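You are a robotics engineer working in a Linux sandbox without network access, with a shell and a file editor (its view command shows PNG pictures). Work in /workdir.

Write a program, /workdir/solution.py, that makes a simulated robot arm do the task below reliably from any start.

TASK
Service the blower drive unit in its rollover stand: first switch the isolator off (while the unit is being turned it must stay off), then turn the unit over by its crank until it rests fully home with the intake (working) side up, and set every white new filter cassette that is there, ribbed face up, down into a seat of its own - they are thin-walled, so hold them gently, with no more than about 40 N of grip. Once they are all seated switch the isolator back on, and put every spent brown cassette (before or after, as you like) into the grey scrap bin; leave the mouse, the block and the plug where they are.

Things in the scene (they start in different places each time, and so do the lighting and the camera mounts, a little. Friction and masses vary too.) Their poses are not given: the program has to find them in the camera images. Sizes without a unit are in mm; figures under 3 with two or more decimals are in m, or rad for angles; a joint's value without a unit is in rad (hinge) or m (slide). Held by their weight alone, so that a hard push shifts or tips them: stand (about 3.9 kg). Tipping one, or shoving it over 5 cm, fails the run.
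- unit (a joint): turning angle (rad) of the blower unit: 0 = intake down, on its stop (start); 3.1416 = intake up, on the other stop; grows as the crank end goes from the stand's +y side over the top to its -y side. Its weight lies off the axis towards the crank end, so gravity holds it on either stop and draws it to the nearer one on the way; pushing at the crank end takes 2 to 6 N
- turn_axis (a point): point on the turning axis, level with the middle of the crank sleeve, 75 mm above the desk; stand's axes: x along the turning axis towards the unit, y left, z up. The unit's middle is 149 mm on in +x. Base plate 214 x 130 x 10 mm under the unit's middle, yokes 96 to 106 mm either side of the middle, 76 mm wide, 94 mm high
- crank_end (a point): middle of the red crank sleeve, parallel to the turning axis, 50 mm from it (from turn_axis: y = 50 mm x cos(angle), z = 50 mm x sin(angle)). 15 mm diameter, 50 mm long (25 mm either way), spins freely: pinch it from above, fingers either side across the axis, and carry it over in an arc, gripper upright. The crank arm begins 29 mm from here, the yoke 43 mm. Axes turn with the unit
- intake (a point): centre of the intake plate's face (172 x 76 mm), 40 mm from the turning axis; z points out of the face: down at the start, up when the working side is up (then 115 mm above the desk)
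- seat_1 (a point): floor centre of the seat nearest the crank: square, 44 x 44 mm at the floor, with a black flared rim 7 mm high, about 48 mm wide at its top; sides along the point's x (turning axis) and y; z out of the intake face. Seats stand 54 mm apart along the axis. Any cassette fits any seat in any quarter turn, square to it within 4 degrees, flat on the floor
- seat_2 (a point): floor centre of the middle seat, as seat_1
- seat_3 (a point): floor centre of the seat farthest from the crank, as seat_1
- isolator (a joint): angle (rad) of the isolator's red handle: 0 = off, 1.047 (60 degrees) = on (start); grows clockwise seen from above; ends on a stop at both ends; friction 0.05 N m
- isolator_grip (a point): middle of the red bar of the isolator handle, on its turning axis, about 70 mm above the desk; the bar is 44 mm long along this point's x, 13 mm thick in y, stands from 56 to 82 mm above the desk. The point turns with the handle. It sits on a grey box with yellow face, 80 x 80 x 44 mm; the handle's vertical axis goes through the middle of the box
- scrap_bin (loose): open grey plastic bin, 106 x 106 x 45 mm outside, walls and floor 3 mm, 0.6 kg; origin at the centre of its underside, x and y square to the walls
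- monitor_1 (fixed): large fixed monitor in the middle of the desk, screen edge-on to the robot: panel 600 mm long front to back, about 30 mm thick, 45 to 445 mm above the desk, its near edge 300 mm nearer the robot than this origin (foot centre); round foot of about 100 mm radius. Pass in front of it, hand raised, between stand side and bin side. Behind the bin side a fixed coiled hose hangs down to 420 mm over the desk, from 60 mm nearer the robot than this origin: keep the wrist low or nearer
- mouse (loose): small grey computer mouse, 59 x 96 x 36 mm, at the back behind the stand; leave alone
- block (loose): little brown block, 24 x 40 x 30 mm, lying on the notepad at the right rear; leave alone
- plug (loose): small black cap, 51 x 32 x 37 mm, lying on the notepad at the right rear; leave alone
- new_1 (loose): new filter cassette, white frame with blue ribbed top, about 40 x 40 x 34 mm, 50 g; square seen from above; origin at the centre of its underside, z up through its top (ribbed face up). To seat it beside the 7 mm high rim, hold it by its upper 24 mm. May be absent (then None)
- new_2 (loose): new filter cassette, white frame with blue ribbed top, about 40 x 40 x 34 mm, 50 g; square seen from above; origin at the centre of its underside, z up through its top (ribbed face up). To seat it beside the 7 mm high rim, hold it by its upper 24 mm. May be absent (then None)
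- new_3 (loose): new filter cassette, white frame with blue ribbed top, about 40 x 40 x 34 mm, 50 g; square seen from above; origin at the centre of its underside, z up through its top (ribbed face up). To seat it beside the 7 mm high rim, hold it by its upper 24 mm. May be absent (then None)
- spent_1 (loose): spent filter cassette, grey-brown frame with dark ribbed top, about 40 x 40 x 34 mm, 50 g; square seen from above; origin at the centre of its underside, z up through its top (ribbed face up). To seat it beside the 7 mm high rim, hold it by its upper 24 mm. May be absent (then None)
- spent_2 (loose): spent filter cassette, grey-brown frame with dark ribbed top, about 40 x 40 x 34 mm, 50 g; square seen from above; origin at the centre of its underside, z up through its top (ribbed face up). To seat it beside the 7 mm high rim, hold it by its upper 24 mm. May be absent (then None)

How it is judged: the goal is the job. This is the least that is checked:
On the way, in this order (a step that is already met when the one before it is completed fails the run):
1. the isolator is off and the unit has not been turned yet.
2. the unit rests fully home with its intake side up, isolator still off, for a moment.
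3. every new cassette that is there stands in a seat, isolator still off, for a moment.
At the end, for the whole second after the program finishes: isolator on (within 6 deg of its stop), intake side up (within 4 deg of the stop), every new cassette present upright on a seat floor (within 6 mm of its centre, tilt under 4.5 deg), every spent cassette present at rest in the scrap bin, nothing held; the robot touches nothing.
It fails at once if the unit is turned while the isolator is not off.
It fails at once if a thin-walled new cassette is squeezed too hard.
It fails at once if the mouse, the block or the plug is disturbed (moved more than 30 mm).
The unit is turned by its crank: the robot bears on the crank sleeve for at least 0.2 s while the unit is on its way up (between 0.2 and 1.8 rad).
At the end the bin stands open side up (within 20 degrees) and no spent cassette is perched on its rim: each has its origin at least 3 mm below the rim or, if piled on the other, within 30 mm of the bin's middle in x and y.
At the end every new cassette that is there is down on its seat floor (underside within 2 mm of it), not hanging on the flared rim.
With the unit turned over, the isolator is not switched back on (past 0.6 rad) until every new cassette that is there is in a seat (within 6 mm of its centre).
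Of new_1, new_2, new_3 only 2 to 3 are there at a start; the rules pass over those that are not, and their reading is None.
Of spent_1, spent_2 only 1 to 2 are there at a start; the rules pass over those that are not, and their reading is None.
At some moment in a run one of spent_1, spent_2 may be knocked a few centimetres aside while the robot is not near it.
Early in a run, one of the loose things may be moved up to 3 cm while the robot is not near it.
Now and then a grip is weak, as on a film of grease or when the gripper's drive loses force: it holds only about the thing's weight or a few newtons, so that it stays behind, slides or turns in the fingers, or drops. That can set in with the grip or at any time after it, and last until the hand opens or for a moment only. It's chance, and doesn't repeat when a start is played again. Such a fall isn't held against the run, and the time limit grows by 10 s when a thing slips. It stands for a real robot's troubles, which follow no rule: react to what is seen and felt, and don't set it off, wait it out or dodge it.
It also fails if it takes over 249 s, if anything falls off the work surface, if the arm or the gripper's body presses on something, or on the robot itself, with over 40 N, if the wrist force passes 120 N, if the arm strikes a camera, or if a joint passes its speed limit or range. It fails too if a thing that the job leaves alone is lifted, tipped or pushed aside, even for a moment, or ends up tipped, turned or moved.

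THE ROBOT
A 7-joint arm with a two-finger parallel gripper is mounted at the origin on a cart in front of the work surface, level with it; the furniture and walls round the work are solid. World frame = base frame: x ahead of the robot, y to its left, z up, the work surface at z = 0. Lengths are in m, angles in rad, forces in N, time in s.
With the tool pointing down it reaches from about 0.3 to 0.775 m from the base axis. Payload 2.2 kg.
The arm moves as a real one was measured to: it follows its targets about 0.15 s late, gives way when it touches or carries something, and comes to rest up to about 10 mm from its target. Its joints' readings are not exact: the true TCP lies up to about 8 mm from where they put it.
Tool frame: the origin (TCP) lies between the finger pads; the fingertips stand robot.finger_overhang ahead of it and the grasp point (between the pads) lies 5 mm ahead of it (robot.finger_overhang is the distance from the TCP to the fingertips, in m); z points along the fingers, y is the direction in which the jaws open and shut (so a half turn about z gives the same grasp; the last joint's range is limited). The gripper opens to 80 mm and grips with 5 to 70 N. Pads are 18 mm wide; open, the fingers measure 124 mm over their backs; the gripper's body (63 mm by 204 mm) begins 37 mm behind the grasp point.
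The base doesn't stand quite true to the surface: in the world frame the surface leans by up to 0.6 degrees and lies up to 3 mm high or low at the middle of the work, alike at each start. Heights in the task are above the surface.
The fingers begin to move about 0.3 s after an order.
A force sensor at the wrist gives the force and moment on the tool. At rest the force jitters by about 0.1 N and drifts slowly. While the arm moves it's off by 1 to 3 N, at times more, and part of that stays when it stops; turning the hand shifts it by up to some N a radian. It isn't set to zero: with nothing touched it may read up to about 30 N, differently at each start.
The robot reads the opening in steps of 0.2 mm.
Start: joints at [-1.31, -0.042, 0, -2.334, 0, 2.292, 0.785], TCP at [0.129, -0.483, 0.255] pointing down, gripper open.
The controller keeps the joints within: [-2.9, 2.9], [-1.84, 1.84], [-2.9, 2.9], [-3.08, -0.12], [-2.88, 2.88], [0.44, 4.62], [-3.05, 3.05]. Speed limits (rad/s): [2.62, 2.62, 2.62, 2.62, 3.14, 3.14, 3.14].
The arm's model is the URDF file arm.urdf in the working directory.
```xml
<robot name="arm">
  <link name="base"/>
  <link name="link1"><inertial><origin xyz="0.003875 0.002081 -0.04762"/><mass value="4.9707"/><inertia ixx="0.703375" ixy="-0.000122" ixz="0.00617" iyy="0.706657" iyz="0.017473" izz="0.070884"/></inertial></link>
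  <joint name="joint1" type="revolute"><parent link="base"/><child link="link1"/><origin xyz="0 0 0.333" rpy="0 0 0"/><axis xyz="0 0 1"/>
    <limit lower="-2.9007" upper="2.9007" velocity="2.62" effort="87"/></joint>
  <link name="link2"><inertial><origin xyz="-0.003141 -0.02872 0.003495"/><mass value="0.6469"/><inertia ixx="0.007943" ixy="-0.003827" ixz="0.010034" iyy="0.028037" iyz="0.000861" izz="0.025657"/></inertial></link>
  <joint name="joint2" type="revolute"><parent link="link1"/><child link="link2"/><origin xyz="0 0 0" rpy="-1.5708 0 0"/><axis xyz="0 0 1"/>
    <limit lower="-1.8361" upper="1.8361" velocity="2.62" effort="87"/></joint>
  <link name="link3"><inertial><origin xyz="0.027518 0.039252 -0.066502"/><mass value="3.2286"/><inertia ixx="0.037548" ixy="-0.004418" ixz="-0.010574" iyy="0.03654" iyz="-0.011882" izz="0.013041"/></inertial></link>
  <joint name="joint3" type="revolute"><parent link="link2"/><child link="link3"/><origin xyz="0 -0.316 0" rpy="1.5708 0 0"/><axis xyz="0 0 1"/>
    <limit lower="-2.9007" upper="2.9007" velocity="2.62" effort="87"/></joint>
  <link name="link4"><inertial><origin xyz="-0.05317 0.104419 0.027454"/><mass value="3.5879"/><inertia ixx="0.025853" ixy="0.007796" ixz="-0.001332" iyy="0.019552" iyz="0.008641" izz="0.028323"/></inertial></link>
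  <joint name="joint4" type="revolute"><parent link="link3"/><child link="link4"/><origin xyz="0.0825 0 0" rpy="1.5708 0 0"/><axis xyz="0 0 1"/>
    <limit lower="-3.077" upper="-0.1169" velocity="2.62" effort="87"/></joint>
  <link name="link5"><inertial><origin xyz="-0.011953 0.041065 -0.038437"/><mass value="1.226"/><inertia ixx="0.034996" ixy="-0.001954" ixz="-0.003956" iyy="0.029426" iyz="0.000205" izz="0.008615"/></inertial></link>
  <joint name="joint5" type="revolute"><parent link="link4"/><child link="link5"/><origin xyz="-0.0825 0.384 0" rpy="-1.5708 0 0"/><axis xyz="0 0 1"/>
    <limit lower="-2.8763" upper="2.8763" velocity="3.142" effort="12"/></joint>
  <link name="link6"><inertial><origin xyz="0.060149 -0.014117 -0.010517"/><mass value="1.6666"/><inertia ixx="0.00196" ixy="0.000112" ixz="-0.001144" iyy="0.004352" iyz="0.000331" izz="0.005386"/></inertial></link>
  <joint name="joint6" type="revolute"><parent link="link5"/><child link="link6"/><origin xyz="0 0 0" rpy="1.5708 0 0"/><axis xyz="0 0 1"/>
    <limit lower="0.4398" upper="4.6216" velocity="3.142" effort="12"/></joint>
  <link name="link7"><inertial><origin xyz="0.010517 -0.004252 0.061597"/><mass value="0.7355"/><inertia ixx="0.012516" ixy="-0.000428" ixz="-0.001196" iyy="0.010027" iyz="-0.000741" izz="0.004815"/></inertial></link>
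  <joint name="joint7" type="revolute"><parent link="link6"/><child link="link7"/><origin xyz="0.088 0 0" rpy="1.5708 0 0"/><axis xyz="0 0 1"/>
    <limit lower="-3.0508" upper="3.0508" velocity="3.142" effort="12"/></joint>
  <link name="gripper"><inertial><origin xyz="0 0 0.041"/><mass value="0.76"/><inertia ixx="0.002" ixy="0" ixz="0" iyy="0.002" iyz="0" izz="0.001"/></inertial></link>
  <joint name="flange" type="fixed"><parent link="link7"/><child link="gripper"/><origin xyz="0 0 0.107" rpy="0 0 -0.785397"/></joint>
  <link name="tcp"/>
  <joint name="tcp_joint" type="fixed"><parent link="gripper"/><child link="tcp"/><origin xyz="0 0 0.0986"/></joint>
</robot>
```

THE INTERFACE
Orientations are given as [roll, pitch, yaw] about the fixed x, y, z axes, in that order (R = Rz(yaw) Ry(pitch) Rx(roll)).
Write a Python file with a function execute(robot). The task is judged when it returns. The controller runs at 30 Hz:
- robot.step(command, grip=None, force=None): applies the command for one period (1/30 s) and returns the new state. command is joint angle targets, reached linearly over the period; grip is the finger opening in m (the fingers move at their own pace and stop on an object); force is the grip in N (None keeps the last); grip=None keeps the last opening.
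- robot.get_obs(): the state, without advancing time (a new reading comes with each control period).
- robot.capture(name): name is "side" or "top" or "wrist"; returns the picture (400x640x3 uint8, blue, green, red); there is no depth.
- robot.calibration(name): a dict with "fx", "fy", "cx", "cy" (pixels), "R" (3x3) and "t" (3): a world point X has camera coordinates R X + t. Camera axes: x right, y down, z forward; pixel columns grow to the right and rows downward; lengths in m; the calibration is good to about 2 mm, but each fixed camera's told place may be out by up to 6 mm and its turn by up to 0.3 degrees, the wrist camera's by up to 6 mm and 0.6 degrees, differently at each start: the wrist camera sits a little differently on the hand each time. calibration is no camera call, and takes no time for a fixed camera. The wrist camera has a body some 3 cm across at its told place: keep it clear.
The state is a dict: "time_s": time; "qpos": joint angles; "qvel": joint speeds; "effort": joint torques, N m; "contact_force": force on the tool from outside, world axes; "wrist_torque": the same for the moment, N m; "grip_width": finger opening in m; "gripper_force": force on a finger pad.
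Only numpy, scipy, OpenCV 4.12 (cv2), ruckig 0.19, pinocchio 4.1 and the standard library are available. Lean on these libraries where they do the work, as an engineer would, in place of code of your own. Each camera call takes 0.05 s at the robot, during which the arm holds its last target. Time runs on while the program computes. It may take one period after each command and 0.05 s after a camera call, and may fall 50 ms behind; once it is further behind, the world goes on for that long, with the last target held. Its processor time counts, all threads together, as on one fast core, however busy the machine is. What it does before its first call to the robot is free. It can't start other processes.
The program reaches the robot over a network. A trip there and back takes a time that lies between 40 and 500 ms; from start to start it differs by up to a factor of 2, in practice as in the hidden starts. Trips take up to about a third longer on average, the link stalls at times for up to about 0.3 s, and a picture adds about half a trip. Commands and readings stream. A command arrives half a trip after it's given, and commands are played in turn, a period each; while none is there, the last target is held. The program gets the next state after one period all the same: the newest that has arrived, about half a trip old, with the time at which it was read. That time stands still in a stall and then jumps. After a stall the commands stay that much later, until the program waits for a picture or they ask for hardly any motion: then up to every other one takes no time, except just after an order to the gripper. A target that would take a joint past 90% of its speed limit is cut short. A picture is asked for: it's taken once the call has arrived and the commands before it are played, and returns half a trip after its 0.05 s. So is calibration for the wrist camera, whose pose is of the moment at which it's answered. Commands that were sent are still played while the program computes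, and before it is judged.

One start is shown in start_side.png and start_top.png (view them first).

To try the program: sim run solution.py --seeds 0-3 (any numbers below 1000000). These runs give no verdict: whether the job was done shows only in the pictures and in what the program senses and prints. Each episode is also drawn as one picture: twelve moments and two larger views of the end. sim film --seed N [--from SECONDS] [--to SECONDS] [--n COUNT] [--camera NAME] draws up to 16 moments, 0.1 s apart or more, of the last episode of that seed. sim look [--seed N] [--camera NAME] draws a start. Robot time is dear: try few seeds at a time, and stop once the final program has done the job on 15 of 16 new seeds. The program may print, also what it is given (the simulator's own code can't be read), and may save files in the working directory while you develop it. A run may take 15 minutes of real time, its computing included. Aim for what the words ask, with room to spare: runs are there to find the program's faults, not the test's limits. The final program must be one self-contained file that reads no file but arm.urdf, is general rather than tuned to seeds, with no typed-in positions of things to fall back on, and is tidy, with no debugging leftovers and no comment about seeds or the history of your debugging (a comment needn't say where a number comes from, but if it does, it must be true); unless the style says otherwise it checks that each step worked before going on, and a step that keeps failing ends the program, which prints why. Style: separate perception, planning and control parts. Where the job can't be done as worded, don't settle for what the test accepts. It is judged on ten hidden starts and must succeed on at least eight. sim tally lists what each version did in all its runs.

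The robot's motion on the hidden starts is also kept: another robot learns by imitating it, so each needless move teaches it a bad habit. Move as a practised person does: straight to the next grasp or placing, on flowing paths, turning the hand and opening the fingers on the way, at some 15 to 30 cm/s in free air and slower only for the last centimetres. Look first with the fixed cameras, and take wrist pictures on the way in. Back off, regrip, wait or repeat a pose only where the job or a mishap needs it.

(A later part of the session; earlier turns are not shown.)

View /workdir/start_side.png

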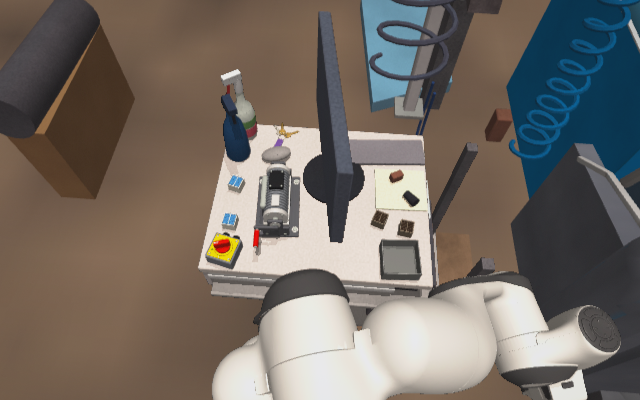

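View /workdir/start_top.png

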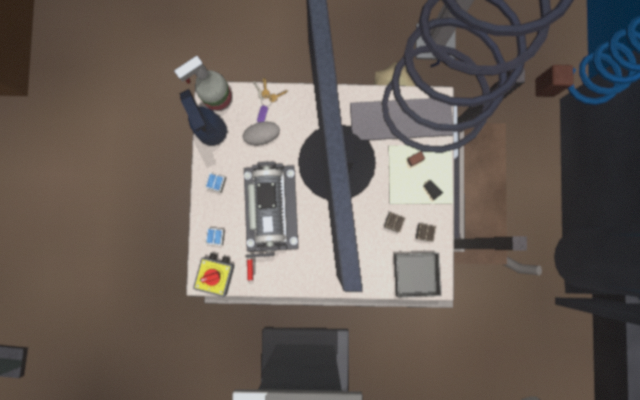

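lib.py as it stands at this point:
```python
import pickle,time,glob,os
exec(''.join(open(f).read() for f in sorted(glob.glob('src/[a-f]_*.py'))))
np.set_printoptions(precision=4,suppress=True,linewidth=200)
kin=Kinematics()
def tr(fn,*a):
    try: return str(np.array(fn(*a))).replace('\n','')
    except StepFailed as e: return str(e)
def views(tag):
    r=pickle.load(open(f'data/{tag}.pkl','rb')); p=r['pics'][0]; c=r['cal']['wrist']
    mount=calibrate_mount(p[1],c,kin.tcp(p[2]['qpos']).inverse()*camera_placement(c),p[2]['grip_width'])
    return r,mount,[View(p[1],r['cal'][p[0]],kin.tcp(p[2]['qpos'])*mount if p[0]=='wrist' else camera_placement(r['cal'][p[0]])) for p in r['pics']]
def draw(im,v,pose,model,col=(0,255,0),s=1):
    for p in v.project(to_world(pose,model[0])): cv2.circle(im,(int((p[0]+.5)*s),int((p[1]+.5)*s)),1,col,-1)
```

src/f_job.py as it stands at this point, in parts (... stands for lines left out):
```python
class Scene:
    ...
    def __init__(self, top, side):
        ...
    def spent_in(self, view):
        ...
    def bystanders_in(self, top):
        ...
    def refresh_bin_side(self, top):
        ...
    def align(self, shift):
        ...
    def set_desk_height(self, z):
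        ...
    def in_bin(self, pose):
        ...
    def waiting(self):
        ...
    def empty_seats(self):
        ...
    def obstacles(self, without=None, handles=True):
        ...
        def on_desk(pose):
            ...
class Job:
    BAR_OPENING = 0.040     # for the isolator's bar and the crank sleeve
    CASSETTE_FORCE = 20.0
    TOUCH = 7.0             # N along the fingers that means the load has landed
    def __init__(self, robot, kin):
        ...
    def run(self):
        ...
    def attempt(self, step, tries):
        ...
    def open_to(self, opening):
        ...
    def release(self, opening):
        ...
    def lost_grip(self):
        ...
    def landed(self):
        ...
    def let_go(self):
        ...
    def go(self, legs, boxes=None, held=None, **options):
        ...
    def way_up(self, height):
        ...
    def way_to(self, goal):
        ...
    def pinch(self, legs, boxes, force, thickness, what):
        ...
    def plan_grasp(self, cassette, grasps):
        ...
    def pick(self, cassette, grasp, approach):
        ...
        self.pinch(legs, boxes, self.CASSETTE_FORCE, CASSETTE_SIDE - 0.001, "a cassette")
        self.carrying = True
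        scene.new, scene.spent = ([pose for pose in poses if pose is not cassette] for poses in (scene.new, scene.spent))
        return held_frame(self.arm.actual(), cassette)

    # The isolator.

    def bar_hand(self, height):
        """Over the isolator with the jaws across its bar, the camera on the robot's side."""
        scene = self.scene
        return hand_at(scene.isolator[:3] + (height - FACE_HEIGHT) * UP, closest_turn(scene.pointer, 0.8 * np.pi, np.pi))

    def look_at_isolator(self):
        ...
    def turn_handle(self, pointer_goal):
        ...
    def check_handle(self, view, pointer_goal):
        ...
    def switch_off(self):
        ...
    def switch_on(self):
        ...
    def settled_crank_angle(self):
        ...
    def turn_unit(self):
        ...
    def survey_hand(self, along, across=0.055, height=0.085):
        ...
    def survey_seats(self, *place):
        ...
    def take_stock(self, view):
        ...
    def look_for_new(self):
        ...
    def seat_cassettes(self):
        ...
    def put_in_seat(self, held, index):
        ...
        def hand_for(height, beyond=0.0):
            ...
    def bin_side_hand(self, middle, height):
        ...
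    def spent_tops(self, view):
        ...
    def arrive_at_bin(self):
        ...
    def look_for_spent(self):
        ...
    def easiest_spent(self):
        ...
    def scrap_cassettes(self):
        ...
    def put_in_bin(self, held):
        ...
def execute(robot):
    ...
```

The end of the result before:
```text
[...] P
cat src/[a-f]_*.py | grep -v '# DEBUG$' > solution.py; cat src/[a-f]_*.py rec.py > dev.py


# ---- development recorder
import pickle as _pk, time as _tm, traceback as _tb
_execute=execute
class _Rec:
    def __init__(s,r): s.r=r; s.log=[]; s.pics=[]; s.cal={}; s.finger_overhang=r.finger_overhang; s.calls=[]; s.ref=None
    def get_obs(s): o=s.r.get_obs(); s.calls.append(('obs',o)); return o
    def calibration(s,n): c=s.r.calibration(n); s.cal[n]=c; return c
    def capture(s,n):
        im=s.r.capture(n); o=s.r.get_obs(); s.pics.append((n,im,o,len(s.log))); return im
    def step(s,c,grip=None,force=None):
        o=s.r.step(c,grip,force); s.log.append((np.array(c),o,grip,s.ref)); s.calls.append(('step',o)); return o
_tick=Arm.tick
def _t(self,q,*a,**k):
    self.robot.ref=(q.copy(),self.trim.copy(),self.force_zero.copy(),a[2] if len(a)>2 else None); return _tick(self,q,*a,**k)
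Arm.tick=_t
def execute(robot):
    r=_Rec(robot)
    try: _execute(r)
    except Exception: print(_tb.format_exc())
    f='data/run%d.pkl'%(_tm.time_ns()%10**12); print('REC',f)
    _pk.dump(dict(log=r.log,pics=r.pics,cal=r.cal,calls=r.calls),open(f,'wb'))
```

```bash
cd /workdir && grep -n "def bar_hand" -A48 src/f_job.py; python an.py r4_6 "range(8,26)" 31 40; cat out_r4.txt | sed -n '/seed 6/,/seed 7/p'
```

View /workdir/pics/b.png

View /workdir/pics/a.png

```text
196:    def bar_hand(self, height):
197-        """Over the isolator with the jaws across its bar, the camera on the robot's side."""
198-        scene = self.scene
199-        return hand_at(scene.isolator[:3] + (height - FACE_HEIGHT) * UP, closest_turn(scene.pointer, 0.8 * np.pi, np.pi))
200-
201-    def look_at_isolator(self):
202-        scene = self.scene
203-        self.open_to(self.BAR_OPENING)
204-        self.go(self.way_up(0.12) + self.way_to(self.bar_hand(0.145)), scene.obstacles(handles=False))
205-        view = self.cameras.wrist()
206-        face = find_isolator(view, scene.isolator)
207-        scene.align(face[:2] - scene.isolator[:2])
208-        scene.set_desk_height(face[2] - FACE_HEIGHT)
209-        scene.isolator, scene.pointer = face, handle_direction(view, face)
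210-
211-    def turn_handle(self, pointer_goal):
212-        """Turns the bar from where it was last seen onto a stop."""
213-        turn = wrap(pointer_goal - self.scene.pointer)
214-        if abs(turn) < 0.05:
215-            return
216-        grip = self.bar_hand(0.073)
217-        self.open_to(self.BAR_OPENING)
218-        self.pinch([(raised(grip, 0.03), FAST), (grip, CAREFUL)], self.scene.obstacles(handles=False),
219-                   20.0, BAR_THICKNESS, "the isolator's bar")
220-        turned = grip.copy()
221-        turned[YAW] += turn + 0.04 * np.sign(turn)
222-        self.arm.follow(flow(grip, [(turned, SLOW)]), free=False)
223-        self.release(self.BAR_OPENING)
224-
225-    def check_handle(self, view, pointer_goal):
226-        self.scene.pointer = handle_direction(view, find_isolator(view, self.scene.isolator))
227-        miss = abs(wrap(self.scene.pointer - pointer_goal))
228-        print("  handle", round(miss, 3))  # DEBUG
229-        if miss > 0.08:
230-            raise StepFailed(f"the isolator stands {np.degrees(miss):.0f} degrees short of its stop")
231-
232-    def switch_off(self):
233-        scene = self.scene
234-        self.look_at_isolator()
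235-        if self.off_yaw is None:
236-            self.off_yaw = closest_turn(scene.isolator[3], scene.pointer + ISOLATOR_TRAVEL, np.pi / 2)
237-        self.turn_handle(self.off_yaw)
238-        # Half way to the crank, one picture shows both the handle and the sleeve.
239-        sleeve = to_world(scene.axis, [0, CRANK_RADIUS, 0])
240-        between = np.r_[(sleeve[:2] + scene.isolator[:2]) / 2, scene.desk.height + 0.15]
241-        self.go(self.way_up(0.115) + [(hand_at(between, scene.axis[3] + np.pi, lean=0.1), FAST)],
242-                scene.obstacles(handles=False))
243-        self.crank_view = self.cameras.wrist()
244-        self.check_handle(self.crank_view, self.off_yaw)
seed 6: ran (61.93 s, 0.44 s of it while the program computed)
  peaks (forces smoothed over 0.04 s; joint_speed as a share of its limit): {'wrist_N': 15.69, 'joint_speed': 0.53}
  printed:
      handle 0.022
      roll 0.2 [0.4592 0.0764 0.0834 0.0009]
      seats [0.606  0.0729 0.1257 0.0152] [1, 2]
      top [  19.4  143.1 -115.6] [ 0.021 -0.016 -0.009]
      grasp [0.676 0.222 0.035 0.    0.    3.177 0.   ] [-0.0002  0.005   0.024 ] 0.066 [0.00779055] 0.026
      held [-1.5 -0.5 -0.7 -3.8 10.7 32.3]
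      seats [-0.4  0.5 -1.4  6.8]
      short [ 0.3  0.2  1.  -0.4 -1.6 -0.2  1.1] [ 0.3  0.2 -1.6]
      seats [0.6061 0.0731 0.1262 0.016 ] [0, 1]
      top [ 1.5 -0.9 -1.1] [ 0.004 -0.012 -0.02 ]
      top [  -9.8  135.6 -118.9] [ 0.059 -0.003 -0.012]
      grasp [0.539 0.22  0.035 0.    0.1   3.217 0.   ] [-0.0011  0.014   0.024 ] 0.08 [0.00675765] 0.065
      held [-2.3 -0.2 -2.   0.2  3.2 18.9]
      seats [ 0.2  0.4 -2.6  7.6]
      short [ 0.2 -0.5  1.   0.2 -1.5 -0.5 -0. ] [ 0.4 -0.1 -1.9]
      seats [0.6061 0.0731 0.1262 0.016 ] [0]
      top [ 2.  -1.8 -1.2] [ 0.002 -0.011 -0.021]
    34.5 s, switch_on: the hand met something on its way
      handle 0.012
      spent [[0.5617, -0.156, 0.0088, 1.2114], [0.5738, -0.3143, 0.0092, 1.2561]]
      bin [ 0.4397 -0.3061  0.0081  0.0667] [-0.0014  0.0013  0.     -0.0136] [[-0.0039, -0.0098], [-0.0042, -0.0093]]
      grasp [ 0.574 -0.314  0.032  0.     0.3    1.256  1.1  ] [0.     0.     0.0225] 0.058 [0.00547451] 0.068
      place [0.441, -0.33, 0.038, 0.001, 0.296, 1.638, 1.1] [0.0065]
      spent []
      spent [[0.4406, -0.3309, 0.0095, 1.6314]]
      spent [[0.5615, -0.1576, 0.0084, 1.2124], [0.4403, -0.3318, 0.0092, 1.6302]]
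      grasp [ 0.562 -0.158  0.033  0.     0.75   1.212  1.1  ] [0.     0.     0.0248] 0.058 [-0.00010913] 0.019
      place [0.438, -0.283, 0.041, -0.0, 0.745, 1.64, 1.1] [-0.00112823]
      spent [[0.4381, -0.2807, 0.0085, 1.6461]]
    REC data/run944079257754.pkl
seed 7: ran (57.37 s, 0.42 s of it while the program computed)
seed 6 drawn, picture: /workdir/pics/film_24_6.png
seed 7 drawn, picture: /workdir/pics/film_24_7.png
```

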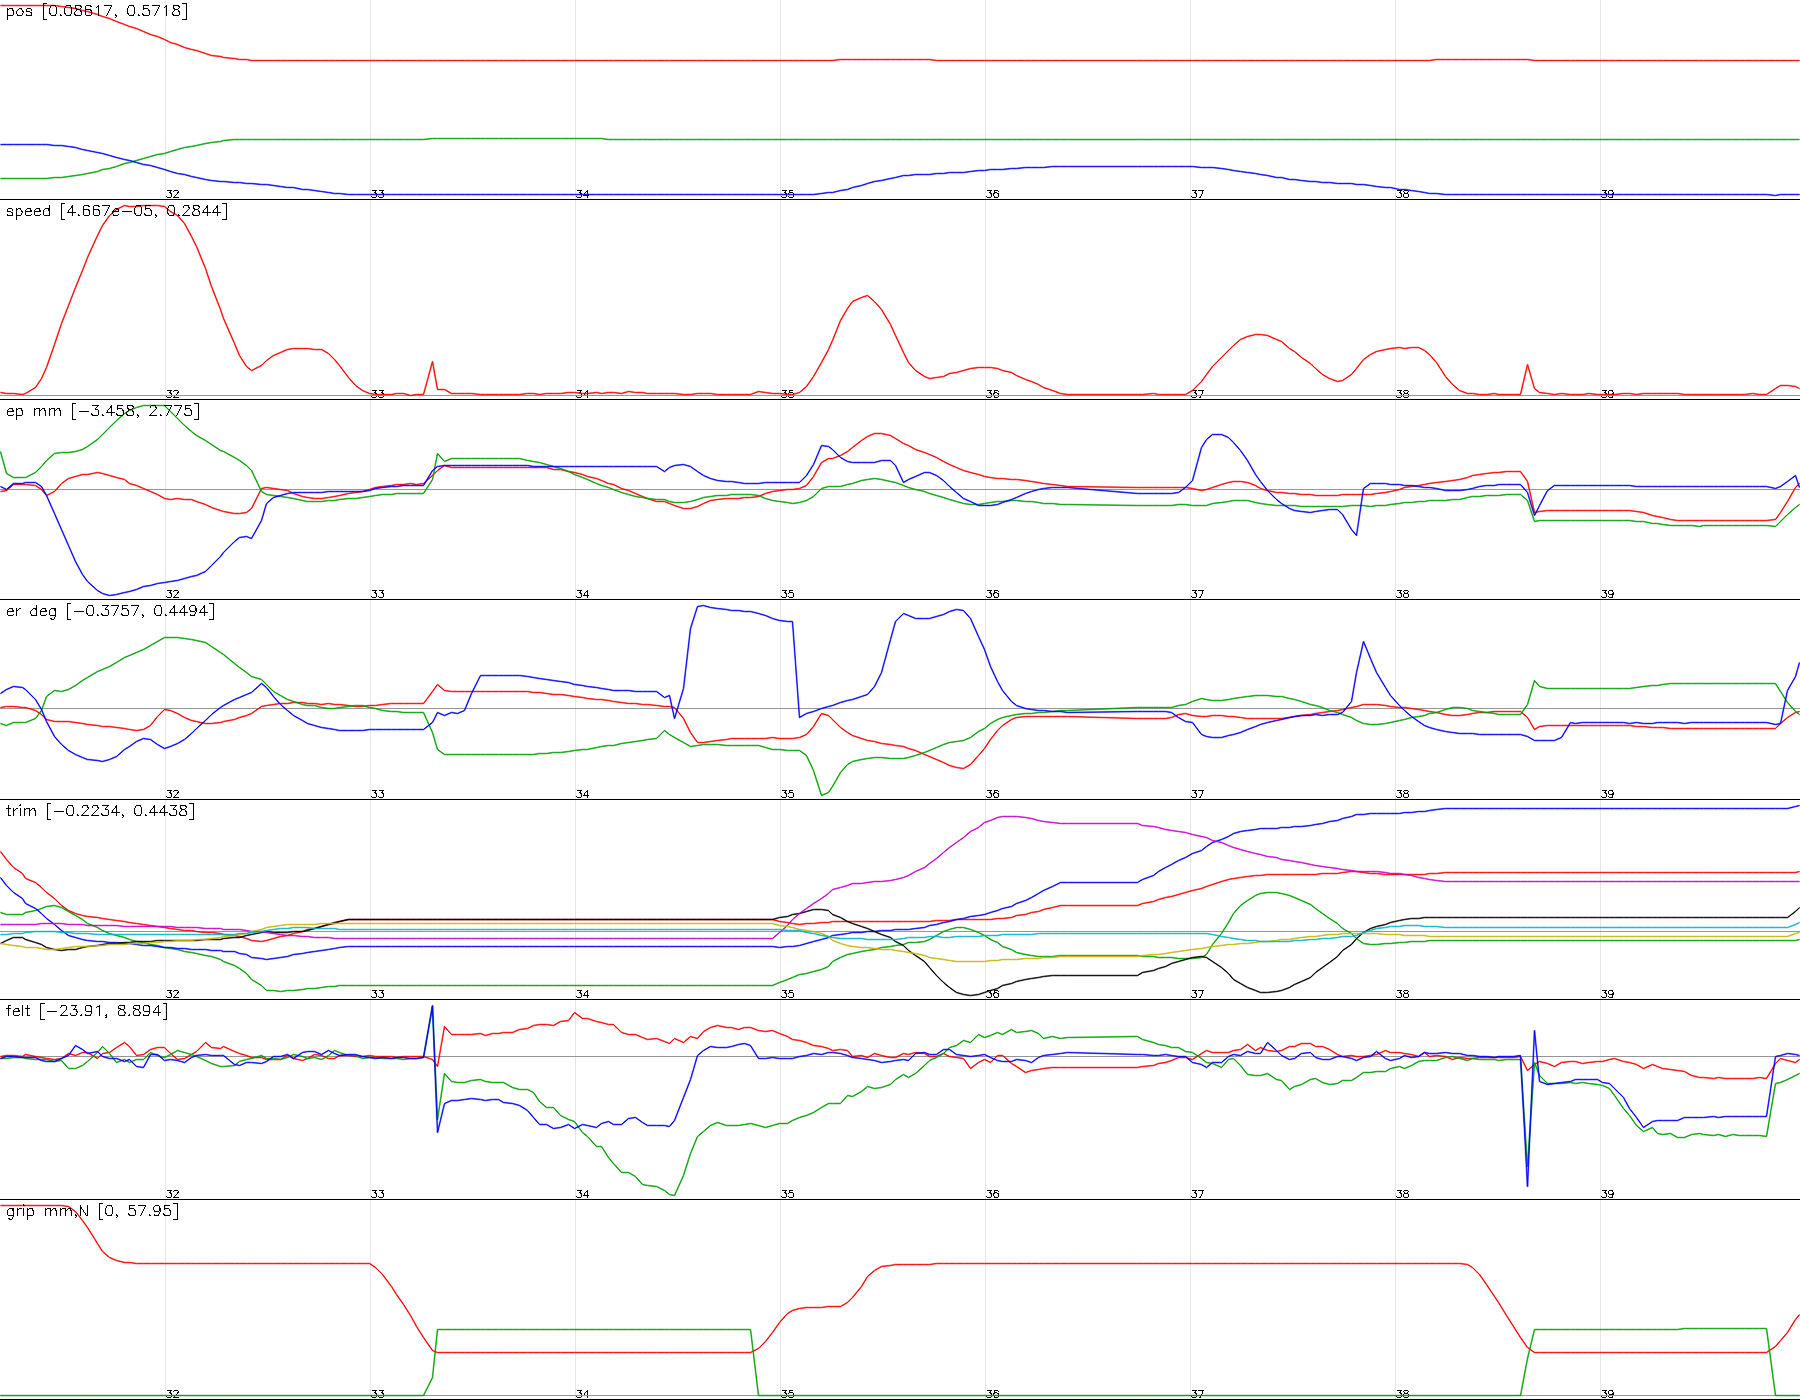

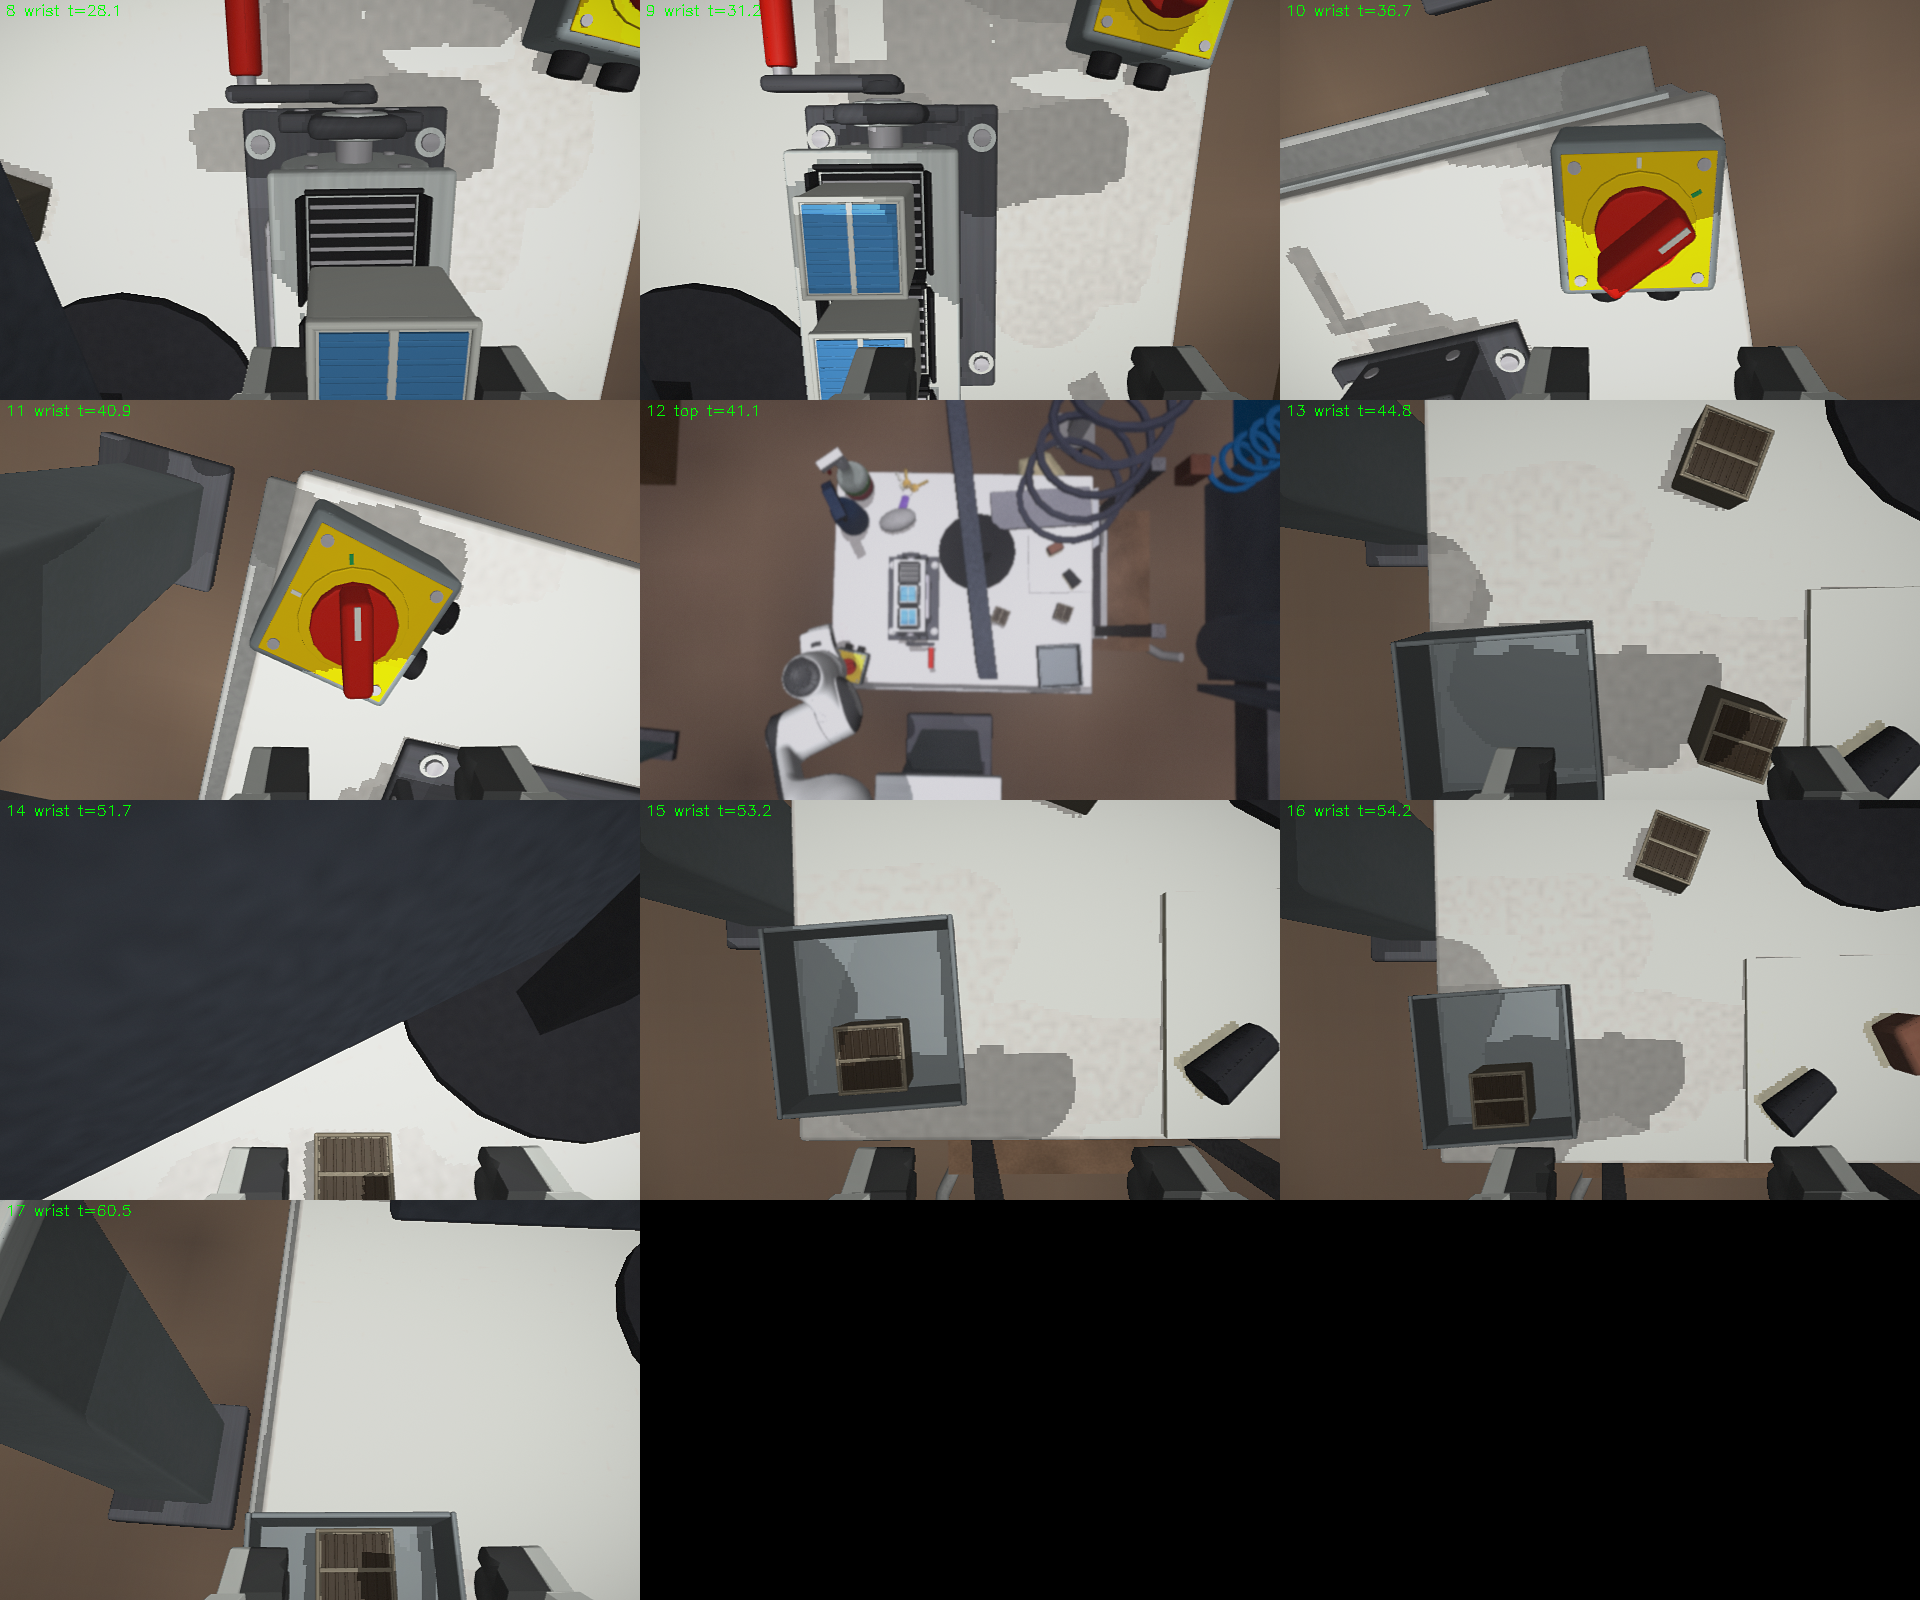

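```bash
cd /workdir && cat > t7.py <<'E'
from lib import *
for tag in ['r4_5','r4_6','r4_7','r4_8','r3_1','r3_3']:
    r=pickle.load(open(f'data/{tag}.pkl','rb'))
    L=[l for l in r['log'] if l[3][3] and l[1]['gripper_force']<0.5]
    R=np.array([kin.tcp(l[1]['qpos']).rotation for l in L]); F=np.array([l[1]['contact_force'] for l in L]); t=np.array([l[1]['time_s'] for l in L])
    I=np.tile(np.eye(3),(len(L),1,1))
    out=[]
    for name,A in (('world',I),('tool',R),('both',np.concatenate([I,R],2))):
        A=A.reshape(-1,A.shape[2]); x=np.linalg.lstsq(A,F.ravel(),rcond=None)[0]; res=(F.ravel()-A@x).reshape(-1,3)
        out.append(f"{name} {np.round(x,1)} rms {np.round(res.std(0),1)}")
    print(tag,*out,sep='\n  ')
E
python t7.py
```

```text
r4_5
  world [  5.4 -18.3  -3.2] rms [2.6 2.1 0.9]
  tool [-9.3 -6.1  2.6] rms [5.6 5.2 1.4]
  both [  4.  -17.7  -9.3  -2.9   0.2  -6.4] rms [0.8 0.8 0.9]
r4_6
  world [-8.5 10.7  1.4] rms [2.8 2.  1. ]
  tool [ 6.1 -2.  -0. ] rms [5.6 4.6 2. ]
  both [-8.5 12.8  4.1 -3.4 -2.5  2.3] rms [0.7 0.8 0.8]
r4_7
  world [  1.3 -14.9   1.2] rms [1.5 1.4 0.9]
  tool [ -4.  -10.9  -1.5] rms [4.8 4.6 1.1]
  both [  1.3 -13.1  -1.1  -0.4  -2.4  -2.3] rms [0.8 0.8 0.8]
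r4_8
  world [ 2.5  8.5 10.9] rms [3.6 2.8 1. ]
  tool [  4.4   7.7 -10.7] rms [2.  2.6 0.8]
  both [ 3.1  5.3  7.7  3.7  4.3 -3. ] rms [0.8 0.8 0.8]
r3_1
  world [-3.3 -7.2 -4.6] rms [2.4 2.8 1.3]
  tool [ 0.7 -5.1  4.9] rms [2.9 2.6 1.3]
  both [-1.  -7.9 -9.8  4.6 -2.  -4.6] rms [0.8 0.7 1.2]
r3_3
  world [ 4.7 -1.8  0.3] rms [1.2 1.1 0.8]
  tool [-2.8 -0.1 -0.5] rms [1.6 1.7 0.8]
  both [ 4.9 -1.2 -0.7 -0.6 -1.2 -1. ] rms [0.8 0.8 0.8]
```

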